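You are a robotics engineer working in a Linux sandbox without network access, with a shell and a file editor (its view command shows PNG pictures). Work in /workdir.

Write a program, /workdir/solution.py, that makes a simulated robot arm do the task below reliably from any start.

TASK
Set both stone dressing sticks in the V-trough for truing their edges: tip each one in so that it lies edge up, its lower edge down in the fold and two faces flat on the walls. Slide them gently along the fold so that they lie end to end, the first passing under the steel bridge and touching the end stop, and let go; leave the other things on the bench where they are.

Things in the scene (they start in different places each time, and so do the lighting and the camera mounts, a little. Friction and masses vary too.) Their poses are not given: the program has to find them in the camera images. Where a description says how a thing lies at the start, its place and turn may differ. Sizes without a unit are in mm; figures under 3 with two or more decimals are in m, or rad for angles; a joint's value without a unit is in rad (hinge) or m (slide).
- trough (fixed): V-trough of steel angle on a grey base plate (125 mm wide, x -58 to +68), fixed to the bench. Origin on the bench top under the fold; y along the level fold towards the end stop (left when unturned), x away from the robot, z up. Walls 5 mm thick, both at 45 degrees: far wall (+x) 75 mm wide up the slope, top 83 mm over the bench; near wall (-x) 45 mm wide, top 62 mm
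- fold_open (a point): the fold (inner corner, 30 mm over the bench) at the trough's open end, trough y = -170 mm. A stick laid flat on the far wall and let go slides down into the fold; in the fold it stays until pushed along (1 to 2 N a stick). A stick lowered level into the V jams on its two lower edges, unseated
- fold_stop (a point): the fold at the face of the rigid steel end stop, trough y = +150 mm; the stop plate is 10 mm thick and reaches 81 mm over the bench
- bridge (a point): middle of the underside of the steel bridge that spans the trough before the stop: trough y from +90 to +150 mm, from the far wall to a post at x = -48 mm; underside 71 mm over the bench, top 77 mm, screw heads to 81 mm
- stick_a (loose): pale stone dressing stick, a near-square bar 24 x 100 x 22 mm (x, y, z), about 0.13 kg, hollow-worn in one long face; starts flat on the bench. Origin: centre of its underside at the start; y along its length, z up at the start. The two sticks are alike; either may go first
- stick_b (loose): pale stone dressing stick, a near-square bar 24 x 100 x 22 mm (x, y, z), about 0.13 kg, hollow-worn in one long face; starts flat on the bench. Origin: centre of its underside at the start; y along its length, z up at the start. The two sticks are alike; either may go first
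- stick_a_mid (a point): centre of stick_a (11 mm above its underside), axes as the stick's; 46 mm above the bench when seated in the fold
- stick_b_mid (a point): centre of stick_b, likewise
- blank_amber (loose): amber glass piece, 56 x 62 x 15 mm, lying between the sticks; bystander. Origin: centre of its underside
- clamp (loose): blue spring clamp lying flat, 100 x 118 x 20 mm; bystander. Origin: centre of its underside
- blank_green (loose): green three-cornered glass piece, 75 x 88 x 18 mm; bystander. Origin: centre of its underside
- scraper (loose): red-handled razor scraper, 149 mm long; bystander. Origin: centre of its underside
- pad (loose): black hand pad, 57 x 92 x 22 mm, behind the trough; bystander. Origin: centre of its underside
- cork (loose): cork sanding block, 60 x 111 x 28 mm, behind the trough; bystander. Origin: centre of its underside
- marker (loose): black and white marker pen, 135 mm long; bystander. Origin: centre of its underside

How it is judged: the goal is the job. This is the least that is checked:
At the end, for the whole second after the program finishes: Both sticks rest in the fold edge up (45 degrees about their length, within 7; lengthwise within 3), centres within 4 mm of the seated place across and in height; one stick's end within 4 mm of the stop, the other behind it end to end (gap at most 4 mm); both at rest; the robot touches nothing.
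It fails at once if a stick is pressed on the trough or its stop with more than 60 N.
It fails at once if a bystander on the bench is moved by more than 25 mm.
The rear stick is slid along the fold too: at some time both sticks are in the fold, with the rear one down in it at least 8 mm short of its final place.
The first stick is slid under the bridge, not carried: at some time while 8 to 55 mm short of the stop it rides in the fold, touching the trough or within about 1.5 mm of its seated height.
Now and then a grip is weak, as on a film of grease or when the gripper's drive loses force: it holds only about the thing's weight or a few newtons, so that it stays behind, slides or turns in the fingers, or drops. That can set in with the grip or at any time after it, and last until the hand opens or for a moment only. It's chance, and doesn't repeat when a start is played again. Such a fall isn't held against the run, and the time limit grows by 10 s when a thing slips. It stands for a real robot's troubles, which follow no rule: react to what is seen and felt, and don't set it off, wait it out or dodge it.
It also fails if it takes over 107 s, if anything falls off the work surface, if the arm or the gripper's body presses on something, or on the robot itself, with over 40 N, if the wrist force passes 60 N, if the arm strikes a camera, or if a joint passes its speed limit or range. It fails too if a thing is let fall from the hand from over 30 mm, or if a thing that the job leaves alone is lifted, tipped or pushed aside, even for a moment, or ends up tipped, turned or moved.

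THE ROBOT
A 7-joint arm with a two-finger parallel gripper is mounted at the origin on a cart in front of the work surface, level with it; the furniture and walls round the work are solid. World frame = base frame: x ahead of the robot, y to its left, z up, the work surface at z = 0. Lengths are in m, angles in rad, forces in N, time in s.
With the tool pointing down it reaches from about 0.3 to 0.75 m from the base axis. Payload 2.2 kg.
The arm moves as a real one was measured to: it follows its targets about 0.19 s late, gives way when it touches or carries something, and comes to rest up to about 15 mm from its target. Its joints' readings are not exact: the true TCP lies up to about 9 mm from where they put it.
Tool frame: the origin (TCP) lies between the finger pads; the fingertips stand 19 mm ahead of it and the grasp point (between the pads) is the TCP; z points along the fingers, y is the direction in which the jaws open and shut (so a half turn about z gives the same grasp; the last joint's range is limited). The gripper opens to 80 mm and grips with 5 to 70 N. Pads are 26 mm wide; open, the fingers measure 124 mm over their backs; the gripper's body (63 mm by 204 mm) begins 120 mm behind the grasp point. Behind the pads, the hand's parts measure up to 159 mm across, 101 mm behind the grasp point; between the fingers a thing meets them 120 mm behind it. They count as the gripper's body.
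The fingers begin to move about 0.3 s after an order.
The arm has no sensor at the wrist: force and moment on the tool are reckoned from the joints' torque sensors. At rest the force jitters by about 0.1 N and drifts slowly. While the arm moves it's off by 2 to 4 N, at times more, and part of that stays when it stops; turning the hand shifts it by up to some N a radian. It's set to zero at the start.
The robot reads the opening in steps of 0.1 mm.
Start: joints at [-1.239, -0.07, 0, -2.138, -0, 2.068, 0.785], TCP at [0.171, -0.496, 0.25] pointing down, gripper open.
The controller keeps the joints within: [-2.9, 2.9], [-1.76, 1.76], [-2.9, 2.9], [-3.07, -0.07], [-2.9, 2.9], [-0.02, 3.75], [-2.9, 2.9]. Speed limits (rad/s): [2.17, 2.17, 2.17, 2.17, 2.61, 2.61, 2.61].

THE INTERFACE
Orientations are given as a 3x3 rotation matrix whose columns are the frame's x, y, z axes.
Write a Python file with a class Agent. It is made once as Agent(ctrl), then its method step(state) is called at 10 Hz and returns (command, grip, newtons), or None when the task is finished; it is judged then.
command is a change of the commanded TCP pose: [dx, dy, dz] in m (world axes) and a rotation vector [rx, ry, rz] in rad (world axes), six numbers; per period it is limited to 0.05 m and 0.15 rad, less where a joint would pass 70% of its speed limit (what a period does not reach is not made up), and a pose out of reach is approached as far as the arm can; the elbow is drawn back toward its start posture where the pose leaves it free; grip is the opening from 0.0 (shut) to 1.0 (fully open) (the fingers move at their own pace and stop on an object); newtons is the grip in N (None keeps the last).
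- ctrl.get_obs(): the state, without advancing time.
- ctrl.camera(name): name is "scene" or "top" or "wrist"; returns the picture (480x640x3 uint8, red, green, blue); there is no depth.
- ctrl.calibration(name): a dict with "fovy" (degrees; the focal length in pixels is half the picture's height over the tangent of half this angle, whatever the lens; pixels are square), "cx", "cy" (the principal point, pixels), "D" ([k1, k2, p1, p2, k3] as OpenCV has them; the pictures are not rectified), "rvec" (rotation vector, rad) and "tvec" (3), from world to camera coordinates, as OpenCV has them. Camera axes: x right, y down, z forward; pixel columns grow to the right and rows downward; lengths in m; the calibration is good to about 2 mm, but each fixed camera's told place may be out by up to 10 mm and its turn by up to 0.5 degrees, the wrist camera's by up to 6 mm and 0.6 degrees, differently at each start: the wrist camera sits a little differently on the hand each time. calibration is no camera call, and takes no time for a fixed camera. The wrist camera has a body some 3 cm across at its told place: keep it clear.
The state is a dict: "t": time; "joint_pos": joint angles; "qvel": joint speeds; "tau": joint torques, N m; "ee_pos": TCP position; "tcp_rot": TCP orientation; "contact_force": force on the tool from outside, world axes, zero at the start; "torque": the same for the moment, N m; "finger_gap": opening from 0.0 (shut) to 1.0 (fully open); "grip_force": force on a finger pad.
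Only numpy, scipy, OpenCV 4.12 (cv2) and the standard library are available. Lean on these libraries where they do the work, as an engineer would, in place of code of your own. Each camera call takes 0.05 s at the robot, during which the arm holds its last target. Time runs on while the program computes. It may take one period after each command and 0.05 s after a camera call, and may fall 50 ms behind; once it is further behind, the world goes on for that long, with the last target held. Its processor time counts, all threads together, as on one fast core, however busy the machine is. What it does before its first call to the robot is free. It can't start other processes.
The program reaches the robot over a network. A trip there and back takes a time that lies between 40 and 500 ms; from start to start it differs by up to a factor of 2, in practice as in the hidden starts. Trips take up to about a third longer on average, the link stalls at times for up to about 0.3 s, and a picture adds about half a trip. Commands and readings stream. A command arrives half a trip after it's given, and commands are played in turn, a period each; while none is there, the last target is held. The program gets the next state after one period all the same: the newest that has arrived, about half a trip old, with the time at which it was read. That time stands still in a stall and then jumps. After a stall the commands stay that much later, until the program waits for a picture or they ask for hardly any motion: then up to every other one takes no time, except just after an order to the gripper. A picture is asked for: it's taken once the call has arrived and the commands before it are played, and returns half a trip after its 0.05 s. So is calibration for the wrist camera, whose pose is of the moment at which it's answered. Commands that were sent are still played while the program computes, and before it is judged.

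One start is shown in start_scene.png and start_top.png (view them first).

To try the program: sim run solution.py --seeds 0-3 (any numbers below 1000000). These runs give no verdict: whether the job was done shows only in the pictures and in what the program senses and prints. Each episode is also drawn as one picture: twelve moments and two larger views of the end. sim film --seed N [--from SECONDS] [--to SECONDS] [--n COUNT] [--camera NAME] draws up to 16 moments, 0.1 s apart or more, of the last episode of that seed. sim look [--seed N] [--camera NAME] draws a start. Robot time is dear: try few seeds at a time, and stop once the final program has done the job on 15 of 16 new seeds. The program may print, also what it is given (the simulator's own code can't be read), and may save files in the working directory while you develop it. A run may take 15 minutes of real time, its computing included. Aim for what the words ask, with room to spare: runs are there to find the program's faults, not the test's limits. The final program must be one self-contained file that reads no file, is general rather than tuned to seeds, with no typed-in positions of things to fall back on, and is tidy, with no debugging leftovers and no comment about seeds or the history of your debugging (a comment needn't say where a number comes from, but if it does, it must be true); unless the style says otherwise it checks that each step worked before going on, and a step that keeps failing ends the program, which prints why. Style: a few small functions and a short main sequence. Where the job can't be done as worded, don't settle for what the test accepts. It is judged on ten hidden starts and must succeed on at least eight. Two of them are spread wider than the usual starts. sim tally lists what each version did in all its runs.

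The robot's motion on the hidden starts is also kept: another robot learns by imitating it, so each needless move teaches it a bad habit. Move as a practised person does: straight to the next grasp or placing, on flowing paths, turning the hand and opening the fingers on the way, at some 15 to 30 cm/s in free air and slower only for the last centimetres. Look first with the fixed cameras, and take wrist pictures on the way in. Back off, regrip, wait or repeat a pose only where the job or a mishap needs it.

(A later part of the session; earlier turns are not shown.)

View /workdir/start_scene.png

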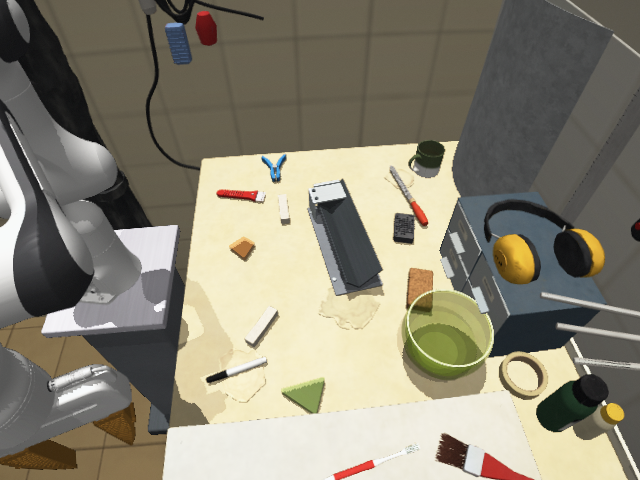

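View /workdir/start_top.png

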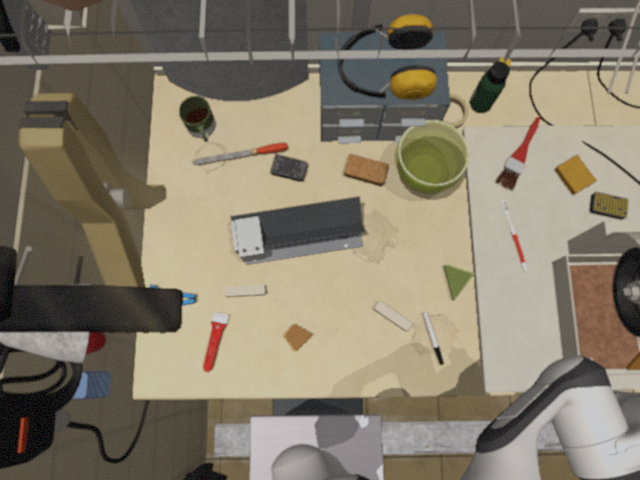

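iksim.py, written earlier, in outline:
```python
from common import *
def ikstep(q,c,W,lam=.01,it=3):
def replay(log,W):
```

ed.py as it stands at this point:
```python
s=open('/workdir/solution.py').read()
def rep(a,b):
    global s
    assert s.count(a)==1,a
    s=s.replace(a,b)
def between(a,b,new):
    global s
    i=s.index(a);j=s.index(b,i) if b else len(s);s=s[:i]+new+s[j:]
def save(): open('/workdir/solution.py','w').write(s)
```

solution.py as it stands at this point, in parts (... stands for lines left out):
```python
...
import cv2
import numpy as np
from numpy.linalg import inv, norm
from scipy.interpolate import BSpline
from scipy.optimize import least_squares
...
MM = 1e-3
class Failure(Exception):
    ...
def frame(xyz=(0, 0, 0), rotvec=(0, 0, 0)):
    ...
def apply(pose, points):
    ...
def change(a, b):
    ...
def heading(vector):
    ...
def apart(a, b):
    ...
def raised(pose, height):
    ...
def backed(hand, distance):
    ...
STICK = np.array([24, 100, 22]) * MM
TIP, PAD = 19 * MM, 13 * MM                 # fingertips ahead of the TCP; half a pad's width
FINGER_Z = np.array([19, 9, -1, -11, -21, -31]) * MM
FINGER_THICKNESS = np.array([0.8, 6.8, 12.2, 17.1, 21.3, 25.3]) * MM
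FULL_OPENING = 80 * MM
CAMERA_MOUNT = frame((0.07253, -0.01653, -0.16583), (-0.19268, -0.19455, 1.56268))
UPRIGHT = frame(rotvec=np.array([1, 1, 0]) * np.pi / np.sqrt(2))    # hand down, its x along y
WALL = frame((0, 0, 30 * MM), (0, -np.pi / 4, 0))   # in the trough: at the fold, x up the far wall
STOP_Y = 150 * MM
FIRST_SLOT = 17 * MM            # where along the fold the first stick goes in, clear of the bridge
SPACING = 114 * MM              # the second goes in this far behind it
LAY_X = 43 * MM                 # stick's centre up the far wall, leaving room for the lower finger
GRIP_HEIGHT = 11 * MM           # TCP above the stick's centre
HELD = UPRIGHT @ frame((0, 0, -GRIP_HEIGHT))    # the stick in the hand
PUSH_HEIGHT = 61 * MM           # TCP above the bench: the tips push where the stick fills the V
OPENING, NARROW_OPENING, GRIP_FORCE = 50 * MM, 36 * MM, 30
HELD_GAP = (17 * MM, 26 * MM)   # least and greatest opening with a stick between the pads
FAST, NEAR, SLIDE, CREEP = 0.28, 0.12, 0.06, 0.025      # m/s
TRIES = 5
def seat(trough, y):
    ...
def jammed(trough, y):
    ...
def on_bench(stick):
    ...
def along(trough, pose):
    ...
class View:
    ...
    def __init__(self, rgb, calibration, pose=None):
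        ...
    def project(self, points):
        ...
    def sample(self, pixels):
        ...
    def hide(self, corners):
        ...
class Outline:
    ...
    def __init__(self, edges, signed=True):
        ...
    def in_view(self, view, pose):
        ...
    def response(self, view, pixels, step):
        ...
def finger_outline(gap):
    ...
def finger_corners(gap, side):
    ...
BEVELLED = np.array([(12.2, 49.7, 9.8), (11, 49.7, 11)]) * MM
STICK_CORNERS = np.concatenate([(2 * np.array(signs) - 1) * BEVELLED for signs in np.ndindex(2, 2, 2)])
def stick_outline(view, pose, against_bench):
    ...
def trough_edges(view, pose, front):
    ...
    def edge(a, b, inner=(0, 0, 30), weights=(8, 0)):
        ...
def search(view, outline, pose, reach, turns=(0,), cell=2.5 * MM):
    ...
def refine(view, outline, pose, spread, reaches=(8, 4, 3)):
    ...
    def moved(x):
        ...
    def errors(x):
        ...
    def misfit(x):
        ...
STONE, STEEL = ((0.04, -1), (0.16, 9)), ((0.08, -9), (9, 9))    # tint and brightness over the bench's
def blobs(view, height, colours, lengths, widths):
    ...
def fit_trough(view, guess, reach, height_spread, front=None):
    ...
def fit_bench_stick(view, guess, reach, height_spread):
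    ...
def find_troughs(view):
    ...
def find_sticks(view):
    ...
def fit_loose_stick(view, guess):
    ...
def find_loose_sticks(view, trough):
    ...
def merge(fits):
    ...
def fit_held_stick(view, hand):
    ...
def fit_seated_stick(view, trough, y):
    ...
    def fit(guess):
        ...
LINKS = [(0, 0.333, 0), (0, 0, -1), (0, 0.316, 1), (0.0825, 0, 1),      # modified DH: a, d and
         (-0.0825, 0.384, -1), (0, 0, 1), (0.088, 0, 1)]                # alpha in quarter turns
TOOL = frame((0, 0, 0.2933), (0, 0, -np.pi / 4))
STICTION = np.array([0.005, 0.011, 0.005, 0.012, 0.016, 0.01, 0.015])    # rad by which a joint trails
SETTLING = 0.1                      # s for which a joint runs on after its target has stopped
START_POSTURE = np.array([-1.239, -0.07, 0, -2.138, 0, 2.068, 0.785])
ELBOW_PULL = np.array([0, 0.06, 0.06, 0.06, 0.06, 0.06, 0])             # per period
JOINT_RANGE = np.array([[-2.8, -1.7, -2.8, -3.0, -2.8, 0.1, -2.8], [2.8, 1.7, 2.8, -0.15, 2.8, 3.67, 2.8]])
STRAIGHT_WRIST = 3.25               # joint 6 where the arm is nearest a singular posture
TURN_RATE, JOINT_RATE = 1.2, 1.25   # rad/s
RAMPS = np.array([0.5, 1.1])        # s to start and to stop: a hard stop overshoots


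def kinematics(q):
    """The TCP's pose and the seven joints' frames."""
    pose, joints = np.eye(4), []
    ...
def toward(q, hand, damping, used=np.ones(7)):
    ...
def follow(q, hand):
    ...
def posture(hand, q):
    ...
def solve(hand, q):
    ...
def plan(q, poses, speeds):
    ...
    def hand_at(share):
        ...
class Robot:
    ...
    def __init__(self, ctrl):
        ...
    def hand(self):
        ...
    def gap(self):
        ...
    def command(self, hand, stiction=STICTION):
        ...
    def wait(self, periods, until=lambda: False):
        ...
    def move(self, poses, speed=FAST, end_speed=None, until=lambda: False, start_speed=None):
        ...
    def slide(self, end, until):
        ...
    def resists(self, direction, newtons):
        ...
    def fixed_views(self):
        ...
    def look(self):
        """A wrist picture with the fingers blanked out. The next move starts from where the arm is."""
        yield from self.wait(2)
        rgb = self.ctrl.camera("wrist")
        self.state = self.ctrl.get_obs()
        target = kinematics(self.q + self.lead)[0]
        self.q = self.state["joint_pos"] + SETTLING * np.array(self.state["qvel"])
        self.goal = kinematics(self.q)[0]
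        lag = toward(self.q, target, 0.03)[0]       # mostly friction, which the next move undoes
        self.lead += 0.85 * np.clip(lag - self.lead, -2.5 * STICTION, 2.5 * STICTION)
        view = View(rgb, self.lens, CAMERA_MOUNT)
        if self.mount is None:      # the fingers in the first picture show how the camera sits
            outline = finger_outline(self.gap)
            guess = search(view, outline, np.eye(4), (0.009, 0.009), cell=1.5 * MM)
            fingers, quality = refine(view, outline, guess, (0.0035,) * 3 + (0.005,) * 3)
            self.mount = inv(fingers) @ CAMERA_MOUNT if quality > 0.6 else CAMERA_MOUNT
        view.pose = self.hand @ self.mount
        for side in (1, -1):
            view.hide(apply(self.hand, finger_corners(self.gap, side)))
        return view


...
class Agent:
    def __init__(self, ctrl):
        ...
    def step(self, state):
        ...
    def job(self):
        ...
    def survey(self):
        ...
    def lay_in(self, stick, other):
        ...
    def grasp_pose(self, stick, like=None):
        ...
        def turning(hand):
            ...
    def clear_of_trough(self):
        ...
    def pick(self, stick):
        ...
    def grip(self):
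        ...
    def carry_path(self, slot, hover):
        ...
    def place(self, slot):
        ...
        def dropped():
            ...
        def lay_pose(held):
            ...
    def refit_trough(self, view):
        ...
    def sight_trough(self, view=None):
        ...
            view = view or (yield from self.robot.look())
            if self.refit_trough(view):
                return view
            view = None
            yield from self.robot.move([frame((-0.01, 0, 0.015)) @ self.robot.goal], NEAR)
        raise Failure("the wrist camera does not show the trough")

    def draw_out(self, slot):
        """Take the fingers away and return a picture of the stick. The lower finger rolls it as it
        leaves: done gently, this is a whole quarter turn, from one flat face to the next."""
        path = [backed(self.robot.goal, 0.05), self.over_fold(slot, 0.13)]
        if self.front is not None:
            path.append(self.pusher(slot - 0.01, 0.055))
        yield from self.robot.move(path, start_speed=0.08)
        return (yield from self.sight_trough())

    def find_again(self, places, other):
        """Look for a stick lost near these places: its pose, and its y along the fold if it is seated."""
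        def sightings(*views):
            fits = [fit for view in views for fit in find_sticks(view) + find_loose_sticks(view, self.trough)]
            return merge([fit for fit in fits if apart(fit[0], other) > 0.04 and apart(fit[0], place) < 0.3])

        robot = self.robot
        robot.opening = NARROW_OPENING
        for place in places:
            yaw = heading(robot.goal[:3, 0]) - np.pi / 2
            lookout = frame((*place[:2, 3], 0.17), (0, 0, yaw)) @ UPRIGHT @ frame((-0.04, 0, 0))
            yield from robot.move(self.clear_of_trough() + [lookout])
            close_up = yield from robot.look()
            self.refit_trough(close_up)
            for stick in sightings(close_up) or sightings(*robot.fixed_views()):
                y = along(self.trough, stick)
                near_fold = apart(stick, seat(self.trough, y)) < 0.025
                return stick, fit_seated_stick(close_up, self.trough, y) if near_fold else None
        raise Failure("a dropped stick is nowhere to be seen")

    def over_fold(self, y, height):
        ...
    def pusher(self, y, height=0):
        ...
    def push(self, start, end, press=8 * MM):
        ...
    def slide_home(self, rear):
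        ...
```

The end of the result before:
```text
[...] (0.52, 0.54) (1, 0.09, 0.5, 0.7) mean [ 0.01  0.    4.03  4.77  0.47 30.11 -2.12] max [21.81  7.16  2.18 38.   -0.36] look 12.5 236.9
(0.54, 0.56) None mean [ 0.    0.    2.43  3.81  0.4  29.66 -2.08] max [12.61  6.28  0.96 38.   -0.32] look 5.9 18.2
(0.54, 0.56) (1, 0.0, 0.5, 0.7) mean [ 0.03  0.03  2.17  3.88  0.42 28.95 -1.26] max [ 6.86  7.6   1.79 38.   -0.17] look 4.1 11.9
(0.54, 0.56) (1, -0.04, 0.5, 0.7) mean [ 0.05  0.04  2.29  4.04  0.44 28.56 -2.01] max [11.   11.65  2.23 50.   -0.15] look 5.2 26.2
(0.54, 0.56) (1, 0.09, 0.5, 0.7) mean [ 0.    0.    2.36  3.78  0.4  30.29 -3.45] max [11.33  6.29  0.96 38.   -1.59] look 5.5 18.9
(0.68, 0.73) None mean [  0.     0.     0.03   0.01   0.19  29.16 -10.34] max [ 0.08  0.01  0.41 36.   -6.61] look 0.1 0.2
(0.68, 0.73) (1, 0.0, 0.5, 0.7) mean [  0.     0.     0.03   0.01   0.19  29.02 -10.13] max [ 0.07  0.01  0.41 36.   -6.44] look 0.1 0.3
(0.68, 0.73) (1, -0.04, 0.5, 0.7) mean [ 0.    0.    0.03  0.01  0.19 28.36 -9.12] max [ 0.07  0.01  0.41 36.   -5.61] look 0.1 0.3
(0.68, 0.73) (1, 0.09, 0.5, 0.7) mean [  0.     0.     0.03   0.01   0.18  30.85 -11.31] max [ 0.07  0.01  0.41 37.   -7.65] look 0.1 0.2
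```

```bash
cd /workdir && export OMP_NUM_THREADS=1; cat > emu2.py <<'EOF'
import iksim,numpy as np,solution as S,time,sys
from solution import *
np.set_printoptions(precision=2,suppress=True,linewidth=200)
class C:
    def get_obs(s): return dict(joint_pos=iksim.Q0.copy(),ee_pos=kinematics(iksim.Q0)[0][:3,3],tcp_rot=kinematics(iksim.Q0)[0][:3,:3])
    def calibration(s,n): return None
WS=[[0,.06,.06,.06,.06,.06,0],[0,.09,.055,.15,.06,.06,0],[0,.13,.05,.3,.058,.06,0]]
def run(a_):
    seed,X,verb=a_;rng=np.random.default_rng(seed);W=np.array(WS[seed%3])
    a=Agent(C());r=a.robot;q=[iksim.Q0.copy()];F=[];N=[0]
    a.trough=tr=frame((rng.uniform(*X),rng.uniform(-.12,.14),0),(0,0,rng.uniform(-.27,.27)))
    def go(g):
        N[0]=0
        for c,_,_ in g:
            q[0],s=iksim.ikstep(q[0],c,W,.01);N[0]+=1
            if verb: print(r.q,q[0],'%.1f'%s,r.goal[:3,3]*1e3)
        if verb: print()
        return N[0]
    def err(p): e=change(p,kinematics(q[0]-r.lead)[0]);return norm(e[:3])*1e3,np.degrees(norm(e[3:]))
    def sync():
        go(r.wait(2));e=err(r.goal)[0];t=kinematics(r.q+r.lead)[0];r.q=q[0]-r.lead;r.goal=kinematics(r.q)[0]
        r.lead+=.85*np.clip(toward(r.q,t,.03)[0]-r.lead,-2.5*STICTION,2.5*STICTION);r.q=q[0]-r.lead*0-(r.lead*0) if 0 else r.q
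        return e
    for k,slot in enumerate((.017,-.09)):
        a.front=None if k==0 else .02
        st=frame((rng.uniform(.32,tr[0,3]-.13),rng.uniform(-.27,-.02) if k==0 else rng.uniform(.05,.27),.011),(0,0,rng.uniform(0,3.14)))
        g=a.grasp_pose(st);h=g@frame((-.012,0,-.065));go(r.move(a.clear_of_trough()+[raised(h,.05),h]));sync()
        go(r.move([raised(g,.04),g],NEAR,SLIDE));eg=err(g)[0]
        lay=tr@WALL@frame((LAY_X,slot,.011))@inv(HELD);h=frame((-0.01, 0, 0.048))@lay
        n1=go(r.move(a.carry_path(slot,h)));e1=sync()
        go(r.move([frame((-0.008, 0, 0.024)) @ lay,lay],NEAR,CREEP));go(r.wait(4));el=err(lay);fl=q[0][5]<3.2
        n2=go(r.move(a.exit_path(slot),start_speed=.08));e2=sync()
        F.append((fl,eg,n1,e1,*el,n2,e2))
    return F
if __name__=='__main__':
  if len(sys.argv)>1: run((int(sys.argv[1]),eval(sys.argv[2]),1))
  else:
    from multiprocessing import Pool
    print('flip grasp_err n_in look_err lay_err lay_deg n_out out_err')
    for X in((.48,.51),(.51,.53),(.53,.55),(.55,.58),(.58,.64)):
        o=np.array(Pool(4).map(run,[(i,X,0) for i in range(48)]),float);f=o.reshape(-1,8)
        print(X,'mean',f.mean(0),'p95',np.percentile(f,95,axis=0).round(),'max',f.max(0).round(),'worst',o.max(1).argmax(0))
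EOF
python3 - <<'EOF'
from ed import *
between('    def draw_out','    def find_again','''    def exit_path(self, slot):
        """Out along the fingers and upright again; after the second stick, on to behind it."""
        path = [backed(self.robot.goal, 0.05), self.over_fold(slot, 0.13)]
        return path if self.front is None else path + [self.pusher(slot - 0.01, 0.055)]

    def draw_out(self, slot):
        """Take the fingers away and return a picture of the stick. The lower finger rolls it as it
        leaves: done gently, this is a whole quarter turn, from one flat face to the next."""
        yield from self.robot.move(self.exit_path(slot), start_speed=0.08)
        return (yield from self.sight_trough())

''')
save()
s=open('emu2.py').read()
i=s.index("        r.lead+=.85");j=s.index("        return e\n")
s=s[:i]+"        l=.85*np.clip(toward(r.q+r.lead,t,.03)[0],-2.5*STICTION,2.5*STICTION);r.lead+=l\n"+s[j:]
open('emu2.py','w').write(s)
EOF
time python3 emu2.py
```

```text
flip grasp_err n_in look_err lay_err lay_deg n_out out_err
(0.48, 0.51) mean [ 0.03  1.   36.02 12.07  6.51  6.19 24.56  5.31] p95 [ 0.  7. 36. 23. 16.  9. 25. 25.] max [  1.  15. 371. 582.  23.  11.  29.  48.] worst [ 1 18 12 12  8  8 15  8]
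(0.51, 0.53) mean [ 0.05  1.33 29.49  3.81  4.72  5.28 24.98  7.17] p95 [ 0. 10. 33. 18. 11.  7. 27. 22.] max [  1.  17.  38.  50.  22.  26.  37. 241.] worst [12 12 10 26 20 37 32 37]
(0.53, 0.55) mean [ 0.02  1.62 31.12  6.7   6.85  5.68 24.64  6.33] p95 [ 0.  8. 34. 12. 13.  6. 25. 19.] max [  1.  15. 152. 328. 218. 126.  35. 103.] worst [ 1 31  1  1  1  1  1  1]
(0.55, 0.58) mean [ 0.    1.34 29.65  1.8   2.63  3.15 24.53  2.96] p95 [ 0.  6. 34.  6.  7.  5. 25.  8.] max [ 0.  9. 37. 18. 12.  5. 26. 16.] worst [ 0 37 15  1 12 34 13 34]
(0.58, 0.64) mean [ 0.    0.04 29.43  0.14  0.35  1.35 24.72  0.21] p95 [ 0.  0. 34.  0.  1.  4. 26.  1.] max [ 0.  1. 37.  1.  1.  4. 26.  2.] worst [ 0  2 12 37  2 34  0 34]

real	0m21.664s
user	1m19.585s
sys	0m0.344s
```

```bash
cd /workdir && export OMP_NUM_THREADS=1; sed -n '/^def toward/,/^class Robot/p' solution.py; python3 emu2.py 1 "(.53,.55)" | sed -n '45,100p'; python3 emu2.py 37 "(.51,.53)" | sed -n '55,140p' | awk 'NR%2'
```

```text
def toward(q, hand, damping, used=np.ones(7)):
    """The least change of the used joints toward a pose, and the joints' null direction."""
    pose, joints = kinematics(q)
    axes = joints[:, :3, 2]
    jacobian = np.c_[np.cross(axes, pose[:3, 3] - joints[:, :3, 3]), axes].T
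    null, jacobian = np.linalg.svd(jacobian)[2][-1], jacobian * used
    softness = np.diag([1e-6] * 3 + [damping ** 2] * 3)
    return jacobian.T @ np.linalg.solve(jacobian @ jacobian.T + softness, change(pose, hand)), null


def follow(q, hand):
    """The joints one period on, as the controller will choose them. The hand's turn, but not its
    place, gives way where the wrist is nearly straight or a joint nears the end of its range."""
    step, null = toward(q, hand, 0.25)
    wanted = q + step + null * (null @ (ELBOW_PULL * (START_POSTURE - q)))
    wanted += toward(wanted, hand, 0.25)[0]
    allowed = np.clip(wanted, *JOINT_RANGE)
    step = allowed + toward(allowed, hand, 0.25, allowed == wanted)[0] - q
    return q + step / max(1, np.abs(step).max() / 0.135)


def posture(hand, q):
    """Rough joints for a pose reached from q, with the wrist not flipped."""
    bearing = heading(backed(hand, 0.3)[:3, 3])
    swivel = q[2] + 0.45 * (bearing - q[0] - q[2])
    roll = (bearing - heading(hand[:3, 0]) + np.pi / 4 + np.pi) % (2 * np.pi) - np.pi
    tilt = np.arccos(min(1, -hand[2, 2]))
    return np.array([bearing - swivel, 0.2, swivel, -2.4, 0, 2.6 + 1.1 * tilt, roll])


def solve(hand, q):
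    """Joints for a pose: those nearest q if the pose is near q's, else those nearest its posture."""
    if norm(change(kinematics(q)[0], hand) * [2, 2, 2, 1, 1, 1]) > 0.3:
        q = posture(hand, q)
    for _ in range(8):
        q = q + toward(q, hand, 0.03)[0]
    return q


def plan(q, poses, speeds):
    """A pose for each period of a smooth path that rounds the poses and ends at the last. The
    speeds are for its start, middle and end. The hand's attitude comes from interpolated joints,
    which keeps the wrist from flipping where tilting the hand stretches it straight."""
    def hand_at(share):
        knot = spline(share)
        hand = kinematics(knot[:7])[0]
        hand[:3, 3] = knot[7:]
        return hand

    knots = [np.r_[q, kinematics(q)[0][:3, 3]]]
    for pose in poses:
        knots.append(np.r_[solve(pose, knots[-1][:7]), pose[:3, 3]])
    degree = min(2, len(poses))
    spline = BSpline(np.pad(np.linspace(0, 1, len(knots) - degree + 1), degree, "edge"), knots, degree)
    shares = np.linspace(0, 1, 50)
    hands = [hand_at(share) for share in shares]
    steps = np.array([change(a, b) for a, b in zip(hands, hands[1:])])
    lengths = norm(steps[:, :3], axis=1)
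    gone = np.cumsum(lengths)
    limits = np.minimum(np.interp(gone, (0.025, 0.04), speeds[:2]),
                        np.interp(gone - gone[-1], (-0.035, -0.015), speeds[1:]))
    joints = spline(shares)[:, :7]
    swings = np.abs(np.diff(joints, axis=0))
    wrist_rate = np.interp(np.abs(joints[1:, 5] - STRAIGHT_WRIST), (0.1, 0.3), (0.7, JOINT_RATE))
    times = np.cumsum([0, *np.max([lengths / limits, norm(steps[:, 3:], axis=1) / TURN_RATE,
                                   swings.max(axis=1) / JOINT_RATE, swings[:, 5] / wrist_rate], axis=0)])
    rise, fall = RAMPS * (1 if speeds[1] > NEAR else 0.5)
    periods = int(10 * (times[-1] + (rise + fall) / 2)) + 1
    t = (np.arange(periods) + 0.5) / 10
    pace = np.prod(np.sin(np.pi / 2 * np.minimum([t / rise, t[::-1] / fall], 1)), axis=0) ** 2
    return [hand_at(share) for share in np.interp(np.cumsum(pace) / pace.sum() * times[-1], times, shares)]


class Robot:
[-0.58 -0.03  0.18 -2.57  0.02  2.56  0.53] [-0.59 -0.04  0.19 -2.57  0.03  2.55  0.52] 1.0 [ 414.03 -177.34   88.73]
[-0.55 -0.08  0.19 -2.57  0.05  2.52  0.47] [-0.56 -0.1   0.21 -2.57  0.06  2.51  0.45] 1.0 [ 423.05 -161.59  109.76]
[-0.52 -0.12  0.2  -2.57  0.07  2.51  0.39] [-0.52 -0.13  0.22 -2.56  0.09  2.5   0.37] 1.0 [ 434.61 -141.41  125.03]
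[-0.48 -0.14  0.21 -2.57  0.09  2.51  0.31] [-0.48 -0.15  0.22 -2.56  0.11  2.52  0.29] 1.0 [ 447.25 -119.35  134.73]
[-0.43 -0.15  0.22 -2.57  0.11  2.53  0.22] [-0.44 -0.16  0.23 -2.56  0.13  2.54  0.21] 1.0 [460.01 -97.09 140.25]
[-0.39 -0.14  0.22 -2.57  0.14  2.56  0.14] [-0.39 -0.14  0.24 -2.55  0.15  2.57  0.12] 1.0 [472.85 -74.67 142.94]
[-0.35 -0.13  0.23 -2.56  0.16  2.6   0.05] [-0.35 -0.12  0.24 -2.55  0.18  2.61  0.03] 1.0 [485.8  -52.08 143.55]
[-0.31 -0.11  0.23 -2.56  0.19  2.64 -0.04] [-0.31 -0.1   0.25 -2.54  0.21  2.65 -0.06] 1.0 [498.88 -29.25 142.53]
[-0.26 -0.11  0.24 -2.61  0.22  2.77 -0.1 ] [-0.27 -0.11  0.26 -2.62  0.24  2.78 -0.12] 1.0 [509.1  -11.15 141.12]
[-0.24 -0.12  0.25 -2.67  0.24  2.91 -0.11] [-0.24 -0.13  0.27 -2.68  0.26  2.92 -0.13] 1.0 [514.77  -0.82 140.3 ]
[-0.23 -0.11  0.27 -2.72  0.23  3.04 -0.09] [-0.23 -0.1   0.29 -2.73  0.24  3.05 -0.08] 1.0 [518.91   6.85 139.69]
[-0.23 -0.09  0.3  -2.76  0.24  3.18 -0.09] [-0.22 -0.08  0.29 -2.77  0.24  3.19 -0.06] 1.0 [522.32  13.28 139.16]
[-0.22 -0.06  0.33 -2.79  0.28  3.31 -0.11] [-0.25 -0.05  0.36 -2.8   0.27  3.32 -0.1 ] 1.0 [524.97  18.36 138.74]
[-0.18 -0.02  0.35 -2.8   0.39  3.45 -0.17] [-0.34 -0.01  0.51 -2.82  0.4   3.46 -0.18] 1.0 [527.38  23.04 138.35]
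[-0.08 -0.    0.32 -2.82  0.53  3.54 -0.22] [-0.29  0.01  0.54 -2.83  0.55  3.55 -0.24] 1.0 [529.53  27.27 138.  ]
[ 0.06 -0.01  0.26 -2.83  0.62  3.58 -0.23] [-0.24 -0.02  0.56 -2.85  0.62  3.58 -0.23] 1.0 [531.35  30.89 137.69]
[ 0.19 -0.01  0.18 -2.85  0.69  3.6  -0.21] [-0.2  -0.03  0.57 -2.86  0.67  3.6  -0.17] 1.0 [533.11  34.46 137.39]
[ 0.33 -0.01  0.1  -2.86  0.74  3.61 -0.18] [-0.16 -0.    0.59 -2.87  0.75  3.61 -0.16] 1.0 [534.7   37.72 137.11]
[ 0.46  0.01  0.02 -2.86  0.79  3.62 -0.13] [-0.11  0.03  0.6  -2.87  0.83  3.63 -0.15] 1.0 [536.09  40.6  136.86]
[ 0.6   0.05 -0.06 -2.86  0.84  3.62 -0.08] [-0.06  0.08  0.61 -2.86  0.92  3.66 -0.15] 1.0 [537.45  43.43 136.61]
[ 0.73  0.11 -0.13 -2.86  0.9   3.63 -0.03] [ 0.01  0.15  0.61 -2.83  1.03  3.7  -0.16] 1.0 [538.77  46.23 136.36]
[ 0.87  0.19 -0.19 -2.85  0.97  3.63  0.03] [ 0.09  0.25  0.58 -2.79  1.12  3.75 -0.17] 1.0 [539.9   48.65 136.15]
[ 1.    0.3  -0.25 -2.82  1.06  3.63  0.07] [ 0.22  0.36  0.51 -2.76  1.21  3.75 -0.16] 1.0 [540.97  50.98 135.94]
[ 1.13  0.44 -0.3  -2.78  1.18  3.64  0.1 ] [ 0.36  0.47  0.42 -2.72  1.28  3.75 -0.13] 1.0 [542.01  53.28 135.73]
[ 1.23  0.57 -0.35 -2.73  1.29  3.64  0.1 ] [ 0.49  0.56  0.32 -2.68  1.34  3.75 -0.11] 1.0 [543.04  55.55 135.52]
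[ 1.32  0.71 -0.4  -2.68  1.41  3.64  0.07] [ 0.61  0.64  0.22 -2.63  1.42  3.75 -0.13] 1.0 [543.95  57.61 135.34]
[ 1.39  0.84 -0.47 -2.61  1.52  3.65  0.04] [ 0.72  0.69  0.12 -2.59  1.47  3.75 -0.12] 1.0 [544.8   59.56 135.16]
[ 1.46  0.98 -0.54 -2.55  1.62  3.65  0.  ] [ 0.82  0.74  0.02 -2.56  1.53  3.75 -0.12] 1.0 [545.64  61.48 134.98]
[ 1.53  1.11 -0.62 -2.5   1.71  3.65 -0.03] [ 0.93  0.77 -0.07 -2.53  1.59  3.75 -0.13] 1.0 [546.45  63.37 134.8 ]
[ 1.6   1.25 -0.69 -2.46  1.78  3.66 -0.05] [ 1.04  0.78 -0.15 -2.52  1.63  3.75 -0.14] 1.0 [547.24  65.25 134.63]
[ 1.68  1.38 -0.78 -2.45  1.85  3.66 -0.05] [ 1.16  0.75 -0.25 -2.56  1.66  3.75 -0.11] 1.0 [547.94  66.94 134.47]
[ 1.78  1.49 -0.92 -2.51  1.9   3.66  0.  ] [ 1.26  0.6  -0.31 -2.66  1.71  3.75 -0.14] 1.7 [548.62  68.58 134.31]
[ 1.87  1.52 -1.05 -2.61  1.97  3.67  0.06] [ 1.35  0.44 -0.36 -2.76  1.74  3.75 -0.13] 2.1 [549.28  70.21 134.16]
[ 1.92  1.53 -1.19 -2.66  2.08  3.67  0.1 ] [ 1.44  0.29 -0.38 -2.88  1.74  3.75 -0.05] 2.0 [549.93  71.82 134.  ]
[ 1.95  1.53 -1.31 -2.66  2.21  3.67  0.1 ] [ 1.55  0.16 -0.39 -3.01  1.71  3.75  0.14] 1.5 [550.56  73.41 133.85]
[ 1.96  1.53 -1.42 -2.65  2.35  3.67  0.07] [ 1.6   0.11 -0.37 -3.04  1.62  3.75  0.32] 2.0 [551.14  74.91 133.7 ]
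[ 1.96  1.53 -1.53 -2.64  2.48  3.67  0.05] [ 1.65  0.06 -0.33 -3.05  1.57  3.75  0.5 ] 2.2 [551.69  76.34 133.56]
[ 1.88  1.54 -1.47 -2.51  2.5   3.67  0.13] [ 1.62  0.11 -0.36 -3.06  1.39  3.75  0.62] 3.8 [552.23  77.76 133.42]
[ 1.89  1.54 -1.59 -2.5   2.63  3.67  0.11] [ 1.66  0.07 -0.32 -3.06  1.33  3.75  0.8 ] 1.8 [552.75  79.16 133.28]
[ 1.8   1.55 -1.53 -2.37  2.64  3.67  0.19] [ 1.62  0.13 -0.36 -3.06  1.15  3.75  0.91] 3.6 [553.26  80.54 133.14]
[ 1.86  1.44 -1.46 -2.45  2.65  3.67  0.33] [ 1.61  0.19 -0.37 -3.06  0.99  3.75  1.09] 5.2 [553.75  81.91 133.  ]
[ 1.93  1.45 -1.47 -2.48  2.79  3.67  0.36] [ 1.64  0.27 -0.37 -3.06  0.88  3.75  1.28] 3.0 [554.21  83.2  132.87]
[ 1.98  1.46 -1.5  -2.48  2.92  3.67  0.42] [ 1.65  0.37 -0.36 -3.07  0.77  3.75  1.46] 2.5 [554.65  84.46 132.74]
[ 2.02  1.46 -1.56 -2.5   3.06  3.67  0.53] [ 1.67  0.48 -0.33 -3.07  0.7   3.75  1.64] 2.1 [555.08  85.7  132.62]
[ 2.08  1.47 -1.69 -2.53  3.19  3.67  0.63] [ 1.76  0.56 -0.28 -3.07  0.74  3.75  1.82] 1.1 [555.5   86.93 132.49]
[ 2.12  1.48 -1.83 -2.56  3.31  3.67  0.7 ] [ 1.84  0.63 -0.24 -3.07  0.77  3.75  2.01] 1.2 [555.9   88.15 132.36]
[ 2.16  1.48 -1.96 -2.6   3.4   3.67  0.8 ] [ 1.94  0.71 -0.19 -3.07  0.83  3.75  2.19] 1.3 [556.29  89.35 132.24]
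[ 2.07  1.5  -1.89 -2.47  3.36  3.67  0.91] [ 2.04  0.68 -0.33 -3.02  0.92  3.63  2.01] 1.9 [556.66  90.51 132.11]
[ 2.14  1.51 -1.78 -2.6   3.3   3.67  0.87] [ 1.97  0.72 -0.18 -3.03  0.85  3.58  2.13] 1.1 [557.01  91.63 132.  ]
[ 2.2   1.51 -1.92 -2.64  3.3   3.67  0.89] [ 2.12  0.71 -0.15 -3.05  1.    3.58  2.19] 1.7 [557.35  92.74 131.88]
[ 2.26  1.51 -2.05 -2.71  3.29  3.67  0.91] [ 2.25  0.76  0.01 -3.07  1.18  3.63  2.36] 1.3 [557.68  93.84 131.76]
[ 2.18  1.49 -1.92 -2.61  3.28  3.67  0.93] [ 2.17  0.73 -0.14 -3.05  1.    3.59  2.28] 1.9 [558.    94.93 131.64]
[ 2.11  1.36 -1.78 -2.61  3.24  3.67  1.01] [ 2.04  0.82 -0.13 -3.04  0.82  3.65  2.38] 2.8 [558.31  96.   131.52]
[ 2.05  1.25 -1.65 -2.63  3.21  3.67  1.09] [ 1.89  0.95 -0.08 -3.01  0.64  3.71  2.51] 1.7 [558.6   97.05 131.41]
[ 2.02  1.15 -1.53 -2.66  3.18  3.67  1.23] [ 1.8   1.11 -0.02 -2.94  0.54  3.74  2.65] 1.2 [558.88  98.06 131.29]
[ 1.98  1.04 -1.39 -2.69  3.14  3.67  1.33] [ 1.7   1.24  0.01 -2.86  0.4   3.75  2.72] 1.0 [559.14  99.05 131.18]
[-0.17 -0.08  0.19 -2.65  0.27  2.94 -0.44] [-0.18 -0.07  0.2  -2.66  0.28  2.95 -0.45] 1.0 [522.34  -3.14 135.62]
[-0.12 -0.02  0.22 -2.71  0.21  3.21 -0.48] [-0.13 -0.01  0.24 -2.72  0.2   3.22 -0.5 ] 1.0 [540.06  28.22 131.61]
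[-0.05  0.04  0.22 -2.75  0.31  3.44 -0.61] [-0.04  0.06  0.22 -2.76  0.32  3.45 -0.62] 1.0 [545.53  45.88 128.88]
[ 0.1   0.11  0.21 -2.74  0.58  3.6  -0.82] [ 0.11  0.12  0.19 -2.73  0.59  3.61 -0.83] 1.0 [544.4   57.02 126.7 ]
[ 0.27  0.15  0.15 -2.71  0.83  3.67 -1.02] [ 0.27  0.16  0.15 -2.7   0.85  3.68 -1.04] 1.0 [539.45  62.62 125.15]
[ 0.42  0.16  0.04 -2.69  0.93  3.67 -1.09] [ 0.34  0.17  0.12 -2.68  0.96  3.69 -1.13] 1.0 [534.93  64.57 124.32]
[ 0.54  0.17 -0.07 -2.69  0.96  3.67 -1.1 ] [ 0.38  0.18  0.1  -2.67  1.01  3.7  -1.16] 1.0 [532.78  65.09 124.01]
[ 0.64  0.17 -0.16 -2.69  0.96  3.67 -1.08] [ 0.41  0.19  0.08 -2.67  1.    3.71 -1.13] 1.0 [532.45  65.15 123.96]
[ 0.68  0.18 -0.2  -2.69  0.95  3.67 -1.07] [ 0.42  0.19  0.07 -2.68  0.98  3.71 -1.13] 1.0 [532.45  65.15 123.96]

[ 0.49  0.19 -0.02 -2.67  0.98  3.67 -1.12] [ 0.44  0.2   0.04 -2.66  0.98  3.67 -1.12] 1.0 [533.25  64.79 115.82]
[ 0.61  0.25 -0.15 -2.67  0.89  3.67 -1.01] [ 0.45  0.26  0.02 -2.65  0.92  3.69 -1.06] 1.0 [536.4   65.04  97.84]
[ 0.73  0.28 -0.28 -2.68  0.81  3.67 -0.91] [ 0.46  0.29  0.   -2.66  0.89  3.71 -1.03] 1.0 [538.15  65.1   90.52]
[ 0.83  0.32 -0.38 -2.68  0.74  3.67 -0.82] [ 0.48  0.31 -0.02 -2.66  0.87  3.73 -1.  ] 1.0 [539.42  65.13  85.83]
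[ 0.9   0.35 -0.47 -2.69  0.67  3.67 -0.74] [ 0.5   0.34 -0.04 -2.66  0.85  3.74 -0.97] 1.0 [540.79  65.14  81.17]
[ 0.96  0.38 -0.54 -2.69  0.61  3.67 -0.67] [ 0.52  0.35 -0.06 -2.66  0.83  3.75 -0.94] 1.0 [541.98  65.15  77.4 ]
[ 1.01  0.4  -0.59 -2.7   0.57  3.67 -0.61] [ 0.54  0.36 -0.08 -2.66  0.81  3.75 -0.92] 1.0 [542.44  65.15  76.01]

[ 1.07  0.42 -0.65 -2.71  0.51  3.67 -0.54] [ 0.57  0.37 -0.12 -2.66  0.79  3.75 -0.9 ] 1.0 [542.45  65.15  75.96]
[ 1.09  0.43 -0.69 -2.71  0.49  3.67 -0.51] [ 0.59  0.37 -0.14 -2.67  0.78  3.75 -0.88] 1.0 [542.45  65.15  75.96]
[ 1.09  0.43 -0.68 -2.71  0.49  3.67 -0.52] [ 0.6   0.37 -0.15 -2.67  0.78  3.75 -0.88] 1.0 [542.03  65.25  76.11]
[ 1.11  0.41 -0.69 -2.72  0.51  3.67 -0.54] [ 0.63  0.33 -0.17 -2.68  0.8   3.74 -0.88] 1.0 [538.43  66.1   79.96]
[ 1.15  0.34 -0.72 -2.75  0.56  3.63 -0.6 ] [ 0.66  0.27 -0.19 -2.71  0.83  3.7  -0.91] 1.0 [530.12  68.07  90.23]
[ 1.24  0.2  -0.84 -2.74  0.66  3.47 -0.78] [ 0.72  0.15 -0.27 -2.67  0.99  3.5  -1.11] 1.0 [522.95  69.77 102.95]
[ 1.41  0.14 -1.03 -2.7   0.81  3.33 -0.97] [ 0.94  0.14 -0.5  -2.58  1.34  3.36 -1.46] 1.8 [521.11  70.21 109.15]
[ 1.65  0.17 -1.3  -2.67  0.88  3.2  -1.03] [ 1.23  0.18 -0.8  -2.59  1.29  3.29 -1.4 ] 3.1 [520.64  70.32 113.55]
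[ 1.79  0.28 -1.5  -2.6   0.81  2.93 -0.97] [ 1.48  0.23 -1.1  -2.61  1.05  3.16 -1.17] 2.0 [521.06  70.22 118.2 ]
[ 1.73  0.33 -1.54 -2.49  0.68  2.66 -0.9 ] [ 1.66  0.31 -1.37 -2.56  0.81  2.89 -0.98] 1.0 [522.77  69.82 123.15]
[ 1.58  0.34 -1.44 -2.37  0.57  2.47 -0.83] [ 1.61  0.36 -1.4  -2.47  0.67  2.67 -0.88] 1.0 [524.93  69.3  126.61]
[ 1.46  0.34 -1.34 -2.29  0.49  2.36 -0.78] [ 1.53  0.36 -1.35 -2.4   0.57  2.56 -0.81] 1.0 [526.71  68.88 128.71]
[ 1.37  0.33 -1.27 -2.25  0.43  2.32 -0.73] [ 1.48  0.33 -1.31 -2.37  0.5   2.52 -0.76] 1.0 [527.7   68.65 129.71]
[ 1.31  0.3  -1.2  -2.24  0.38  2.31 -0.69] [ 1.44  0.3  -1.27 -2.36  0.44  2.52 -0.71] 1.0 [528.    68.58 129.99]

[ 1.23  0.24 -1.12 -2.25  0.31  2.33 -0.64] [ 1.38  0.25 -1.22 -2.38  0.36  2.56 -0.66] 1.0 [528.    68.58 130.  ]
[ 1.36  0.24 -1.2  -2.38  0.34  2.55 -0.65] [ 1.36  0.22 -1.18 -2.39  0.35  2.58 -0.63] 1.0 [525.98  69.25 108.52]
[ 1.37  0.18 -1.22 -2.39  0.23  2.54 -0.59] [ 1.37  0.15 -1.2  -2.42  0.22  2.55 -0.57] 1.0 [521.9   69.02 117.  ]
[ 1.42  0.04 -1.26 -2.41 -0.03  2.48 -0.52] [ 1.41  0.02 -1.25 -2.45 -0.02  2.49 -0.5 ] 1.0 [501.81  66.82 127.61]
[ 1.33 -0.14 -1.18 -2.45 -0.28  2.4  -0.51] [ 1.34 -0.15 -1.17 -2.49 -0.28  2.41 -0.52] 1.0 [472.95  63.32 132.56]
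[ 1.22 -0.25 -1.07 -2.52 -0.4   2.36 -0.62] [ 1.23 -0.26 -1.07 -2.55 -0.4   2.37 -0.62] 1.0 [444.09  59.72 133.29]
[ 1.13 -0.33 -1.01 -2.6  -0.45  2.37 -0.76] [ 1.14 -0.33 -1.01 -2.63 -0.44  2.4  -0.76] 1.0 [418.59  56.54 126.14]
[ 1.08 -0.32 -0.99 -2.67 -0.43  2.44 -0.89] [ 1.12 -0.3  -1.02 -2.7  -0.4   2.47 -0.89] 1.0 [402.09  54.48 106.1 ]
[ 1.06 -0.26 -0.98 -2.69 -0.37  2.51 -0.96] [ 1.1  -0.24 -1.01 -2.72 -0.34  2.54 -0.96] 1.0 [399.32  54.13  91.4 ]
[ 1.02 -0.23 -0.93 -2.7  -0.33  2.54 -0.99] [ 1.07 -0.21 -0.97 -2.72 -0.29  2.56 -1.  ] 1.0 [399.19  54.12  87.13]
```

```bash
cd /workdir && export OMP_NUM_THREADS=1; cat > e14.py <<'EOF'
from ed import *
between('def toward(','def posture','''def toward(q, hand, damping, pull=np.zeros(7), used=np.ones(7)):
    """The least change of the used joints toward a pose; the elbow's free swing follows `pull`."""
    pose, joints = kinematics(q)
    axes = joints[:, :3, 2]
    jacobian = np.c_[np.cross(axes, pose[:3, 3] - joints[:, :3, 3]), axes].T
    swing = np.linalg.svd(jacobian)[2][-1]
    rows = np.vstack([jacobian, swing]) * used
    softness = np.diag([1e-6] * 3 + [damping ** 2] * 3 + [1e-6])
    return rows.T @ np.linalg.solve(rows @ rows.T + softness, np.r_[change(pose, hand), swing @ pull])


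def follow(q, hand):
    """The joints one period on, as the controller will choose them. The hand's turn, but not its
    place, gives way where the wrist is nearly straight or a joint nears the end of its range."""
    wanted = q + toward(q, hand, 0.25, ELBOW_PULL * (START_POSTURE - q))
    wanted += toward(wanted, hand, 0.25)
    allowed = np.clip(wanted, *JOINT_RANGE)
    step = allowed + toward(allowed, hand, 0.25, wanted - allowed, allowed == wanted) - q
    return q + step / max(1, np.abs(step).max() / 0.135)


''')
rep("q = q + toward(q, hand, 0.03)[0]","q = q + toward(q, hand, 0.08)")
rep("toward(self.q, target, 0.03)[0]       #","toward(self.q, target, 0.03)      #")
save()
EOF
python3 e14.py; sed -i 's/toward(r.q+r.lead,t,.03)\[0\]/toward(r.q+r.lead,t,.03)/' emu2.py; python3 emu2.py
```

```text
flip grasp_err n_in look_err lay_err lay_deg n_out out_err
(0.48, 0.51) mean [ 0.02  0.16 32.66  6.17  5.26  6.96 24.58  0.89] p95 [ 0.  0. 34.  3.  8.  8. 25.  1.] max [  1.   7. 331. 437.  58.  16.  29.  53.] worst [ 8 12 12 12 12 12 15 12]
(0.51, 0.53) mean [ 0.    0.09 29.33  0.88  3.19  5.86 24.5   0.25] p95 [ 0.  0. 33.  1.  5.  7. 25.  0.] max [ 0.  0. 38.  5.  6.  8. 25.  6.] worst [ 0  8 10 10 10 30  0 10]
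(0.53, 0.55) mean [ 0.    0.34 29.49  0.93  2.74  5.02 24.51  0.78] p95 [ 0.  1. 33.  5.  6.  6. 25.  6.] max [ 0.  9. 38.  8. 14.  7. 26. 12.] worst [ 0 37 10 37 37 34 10 37]
(0.55, 0.58) mean [ 0.    0.24 29.31  0.65  1.63  3.81 24.58  0.53] p95 [ 0.  0. 33.  4.  3.  5. 26.  4.] max [ 0.  7. 36. 12.  9.  6. 26.  9.] worst [ 0 34 12 12 34 30  9 34]
(0.58, 0.64) mean [ 0.    0.03 29.16  0.12  0.33  1.52 24.78  0.07] p95 [ 0.  0. 33.  0.  1.  4. 26.  0.] max [ 0.  0. 36.  2.  1.  4. 26.  0.] worst [ 0  1 15  1 34 34  0  3]
```

```bash
cd /workdir && export OMP_NUM_THREADS=1; python3 - <<'EOF'
from ed import *
rep('''    allowed = np.clip(wanted, *JOINT_RANGE)
    step = allowed + toward(allowed, hand, 0.25, wanted - allowed, allowed == wanted) - q
    return q + step / max(1, np.abs(step).max() / 0.135)
''','''    allowed = np.clip(wanted, *JOINT_RANGE)
    free = allowed == wanted
    for _ in range(2):
        allowed += toward(allowed, hand, 0.25, wanted - allowed, free)
    return q + (allowed - q) / max(1, np.abs(allowed - q).max() / 0.135)
''')
save()
EOF
python3 emu2.py; python3 - <<'EOF' | head -60
import emu2,solution as S,numpy as np
o=S.solve
def sv(h,q):
    r=o(h,q);print('knot',q,S.posture(h,q),r,h[:3,3]);return r
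S.solve=sv
print(np.array(emu2.run((12,(.48,.51),0))))
EOF
```

```text
flip grasp_err n_in look_err lay_err lay_deg n_out out_err
(0.48, 0.51) mean [ 0.03  0.27 30.68  1.69  0.82  7.02 24.66  0.95] p95 [ 0.  0. 34.  6.  3.  9. 26.  3.] max [  1.  10. 139.  88.  24.  10.  29.  39.] worst [ 8 12 12 12 12 34 12 12]
(0.51, 0.53) mean [ 0.    0.05 29.33  0.39  0.44  6.04 24.52  0.42] p95 [ 0.  0. 33.  2.  2.  7. 25.  1.] max [ 0.  0. 38.  9. 16.  8. 26. 15.] worst [ 0 41 10 10 10 30 10 10]
(0.53, 0.55) mean [ 0.    0.47 29.49  1.11  1.31  5.18 24.55  1.18] p95 [ 0.  4. 33.  6.  7.  7. 25.  6.] max [ 0.  8. 38.  8. 13.  7. 26. 11.] worst [ 0 19 10 19 19 30 10 19]
(0.55, 0.58) mean [ 0.    0.41 29.31  0.9   0.92  3.89 24.7   0.87] p95 [ 0.  3. 33.  6.  8.  6. 26.  8.] max [ 0.  9. 36. 14. 12.  6. 26. 11.] worst [ 0 34 12 12 34 12  0 34]
(0.58, 0.64) mean [ 0.    0.07 29.17  0.2   0.17  1.55 24.8   0.17] p95 [ 0.  0. 33.  1.  0.  4. 26.  0.] max [ 0.  4. 36.  3.  5.  4. 26.  5.] worst [ 0  1 15  1  1 34  0  1]
knot [-1.24 -0.07  0.   -2.14  0.    2.07  0.79] [-0.83  0.2   0.33 -2.4   0.    2.6   1.13] [-0.85 -0.42  0.38 -2.79  0.22  2.38  0.97] [ 0.32 -0.17  0.14]
knot [-0.85 -0.42  0.38 -2.79  0.22  2.38  0.97] [-0.86  0.2   0.37 -2.4   0.    2.6   1.13] [-0.87 -0.28  0.41 -2.83  0.2   2.56  0.99] [ 0.32 -0.17  0.09]
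knot [-0.74 -0.27  0.27 -2.83  0.13  2.57  1.04] [-0.76  0.2   0.25 -2.4   0.    2.6   1.12] [-0.77 -0.15  0.28 -2.81  0.09  2.66  1.06] [ 0.33 -0.18  0.06]
knot [-0.77 -0.15  0.28 -2.81  0.09  2.66  1.06] [-0.78  0.2   0.27 -2.4   0.    2.6   1.12] [-0.79 -0.01  0.29 -2.81  0.01  2.8   1.12] [ 0.33 -0.18  0.02]
knot [-0.7  -0.01  0.19 -2.81  0.    2.8   1.12] [-0.7   0.2   0.19 -2.4   0.    2.6   1.12] [-0.75 -0.41  0.25 -2.74  0.14  2.33  1.02] [ 0.33 -0.18  0.15]
knot [-0.75 -0.41  0.25 -2.74  0.14  2.33  1.02] [-0.41  0.2   0.54 -2.4   0.    3.15 -0.56] [-1.11  0.09  1.39 -2.56  0.72  3.03 -1.06] [0.54 0.13 0.13]
knot [-1.11  0.09  1.39 -2.56  0.72  3.03 -1.06] [-0.96  0.2   1.51 -2.4   0.    3.46 -0.07] [-13.88   1.48   7.63   0.64  -3.63   2.02  -3.83] [0.5  0.14 0.12]
knot [-2.54 -1.47  2.03 -0.5   1.03  0.45 -1.92] [-1.96  0.2   2.5  -2.4   0.    3.46 -0.07] [-3.18 -0.41  3.89 -2.65  1.08  4.04 -1.2 ] [0.5  0.14 0.1 ]
knot [-3.18 -0.41  3.89 -2.65  1.08  4.04 -1.2 ] [-3.27  0.2   3.81 -2.4   0.    3.46 -0.08] [-3.17 -0.51  3.84 -2.62  1.01  4.1  -1.17] [0.51 0.14 0.08]
knot [-1.06 -1.24  1.9  -2.55  2.17  2.75 -1.45] [-1.19  0.2   1.8  -2.4   0.    3.46 -0.01] [-0.9  -1.1   1.82 -2.66  2.02  2.84 -1.37] [0.47 0.15 0.11]
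knot [-0.9  -1.1   1.82 -2.66  2.02  2.84 -1.37] [-1.25  0.2   1.53 -2.4   0.    2.6  -0.33] [-1.05  0.22  1.34 -2.32 -0.31  2.35 -0.11] [0.49 0.14 0.13]
knot [-1.41 -0.53  1.68 -2.26  0.63  2.22 -0.77] [-1.45  0.2   1.64 -2.4   0.    2.6  -0.27] [-3.16  0.46  3.36 -2.84  0.14  2.38 -0.38] [0.34 0.06 0.14]
knot [-3.16  0.46  3.36 -2.84  0.14  2.38 -0.38] [-3.17  0.2   3.35 -2.4   0.    2.6  -0.27] [-3.17  0.32  3.38 -2.88  0.14  2.57 -0.37] [0.34 0.06 0.09]
knot [-0.58 -0.44  0.91 -2.83  0.52  2.48 -0.62] [-0.64  0.2   0.86 -2.4   0.    2.6  -0.24] [-0.63 -0.32  0.96 -2.85  0.52  2.6  -0.61] [0.35 0.08 0.06]
knot [-0.63 -0.32  0.96 -2.85  0.52  2.6  -0.61] [-0.69  0.2   0.91 -2.4   0.    2.6  -0.24] [-0.82 -0.11  1.12 -2.87  0.3   2.8  -0.46] [0.35 0.08 0.02]
knot [-0.49 -0.07  0.74 -2.87  0.15  2.81 -0.35] [-0.51  0.2   0.72 -2.4   0.    2.6  -0.24] [-0.47 -0.61  0.73 -2.78  0.5   2.23 -0.62] [0.35 0.08 0.15]
knot [-0.47 -0.61  0.73 -2.78  0.5   2.23 -0.62] [-0.62  0.2   0.61 -2.4   0.    3.15 -0.68] [-0.6  -0.07  0.78 -2.64  1.04  3.05 -1.45] [0.52 0.03 0.13]
knot [-0.6  -0.07  0.78 -2.64  1.04  3.05 -1.45] [-0.56  0.2   0.82 -2.4   0.    3.46 -0.36] [-0.69  0.19  1.11 -2.92  0.78  3.93 -1.09] [0.48 0.03 0.12]
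knot [-0.82 -0.15  1.09 -2.93  0.34  3.5  -0.66] [-0.83  0.2   1.08 -2.4   0.    3.46 -0.36] [-1.68 -0.41  1.94 -2.98  0.05  3.82 -0.23] [0.48 0.03 0.1 ]
knot [-1.68 -0.41  1.94 -2.98  0.05  3.82 -0.23] [-1.69  0.2   1.94 -2.4   0.    3.46 -0.37] [-1.85 -0.53  2.11 -2.93 -0.01  3.89 -0.13] [0.49 0.03 0.08]
knot [-0.01  0.17  0.35 -2.84  0.68  3.67 -1.01] [-0.03  0.2   0.33 -2.4   0.    3.46 -0.31] [ 0.01  0.12  0.43 -3.01  0.66  3.93 -0.86] [0.45 0.04 0.11]
knot [ 0.01  0.12  0.43 -3.01  0.66  3.93 -0.86] [-0.19  0.2   0.26 -2.4   0.    2.6  -0.54] [-0.2  -0.05  0.28 -2.45  0.02  2.41 -0.55] [0.47 0.04 0.13]
knot [-0.2  -0.05  0.28 -2.45  0.02  2.41 -0.55] [-0.28  0.2   0.21 -2.4   0.    2.6  -0.69] [-0.27 -0.05  0.2  -2.5   0.02  2.45 -0.7 ] [ 0.46 -0.03  0.12]
[[  1.     0.01 139.    88.26  13.55   3.08  29.    13.48]
 [  0.     9.93  28.    15.91  23.76   7.82  25.    39.1 ]]
```

```bash
cd /workdir && export OMP_NUM_THREADS=1; python3 - <<'EOF'
from ed import *
between('def solve(','def plan(','''def solve(hand, q):
    """Joints for a pose: those nearest q if the pose is near q's, else those nearest its posture."""
    rest = q if norm(change(kinematics(q)[0], hand) * [2, 2, 2, 1, 1, 1]) < 0.3 else posture(hand, q)
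    return least_squares(lambda x: np.r_[change(kinematics(x)[0], hand), SOLVE_PULL * (x - rest)],
                         rest, method="lm", xtol=1e-3, ftol=1e-3).x


''')
rep("TURN_RATE, JOINT_RATE =","SOLVE_PULL = np.array([3, 1, 3, 1, 3, 1, 1]) * 0.003\nTURN_RATE, JOINT_RATE =")
save()
EOF
time python3 emu2.py; python3 - <<'EOF'
import emu2,solution as S,numpy as np,time
o=S.solve;E=[]
def sv(h,q):
    t=time.process_time();r=o(h,q);E.append((time.process_time()-t,np.degrees(np.linalg.norm(S.change(S.kinematics(r)[0],h)[3:]))));return r
S.solve=sv
for i in range(8): emu2.run((i,(.48,.68),0))
print(np.mean(E,0)*[1e3,1],np.max(E,0)*[1e3,1])
EOF
```

```text
flip grasp_err n_in look_err lay_err lay_deg n_out out_err
(0.48, 0.51) mean [ 0.    0.05 29.68  0.23  0.14  7.09 24.53  0.13] p95 [ 0.  0. 34.  0.  0.  9. 25.  0.] max [ 0.  0. 38.  6.  1.  9. 26.  1.] worst [ 0  8 10 20  8 34 20  8]
(0.51, 0.53) mean [ 0.    0.05 29.57  0.18  0.18  6.02 24.52  0.15] p95 [ 0.  0. 34.  0.  1.  7. 25.  0.] max [ 0.  0. 38.  3.  3.  8. 26.  2.] worst [ 0 12 10 10 10 30 10 10]
(0.53, 0.55) mean [ 0.    0.25 29.6   0.7   0.84  5.23 24.59  0.76] p95 [ 0.  1. 33.  4.  4.  7. 26.  4.] max [ 0. 11. 38. 10. 15.  7. 26. 15.] worst [ 0 12 10 12 12 30  4 12]
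(0.55, 0.58) mean [ 0.    0.5  29.6   1.43  1.53  4.13 24.81  1.47] p95 [ 0.  5. 33.  7.  8.  6. 26.  8.] max [ 0.  7. 37. 12. 12.  6. 26. 11.] worst [ 0 19 15 12 31 34  0 31]
(0.58, 0.64) mean [ 0.    0.33 29.48  1.3   1.13  1.81 24.92  1.11] p95 [ 0.  3. 33.  6.  6.  4. 26.  6.] max [ 0.  6. 37. 18. 12.  5. 26. 11.] worst [ 0 12 12 12  2 34  0  2]
[2.97 0.  ] [9.7  0.03]

real	0m24.926s
user	1m35.877s
sys	0m0.349s
```

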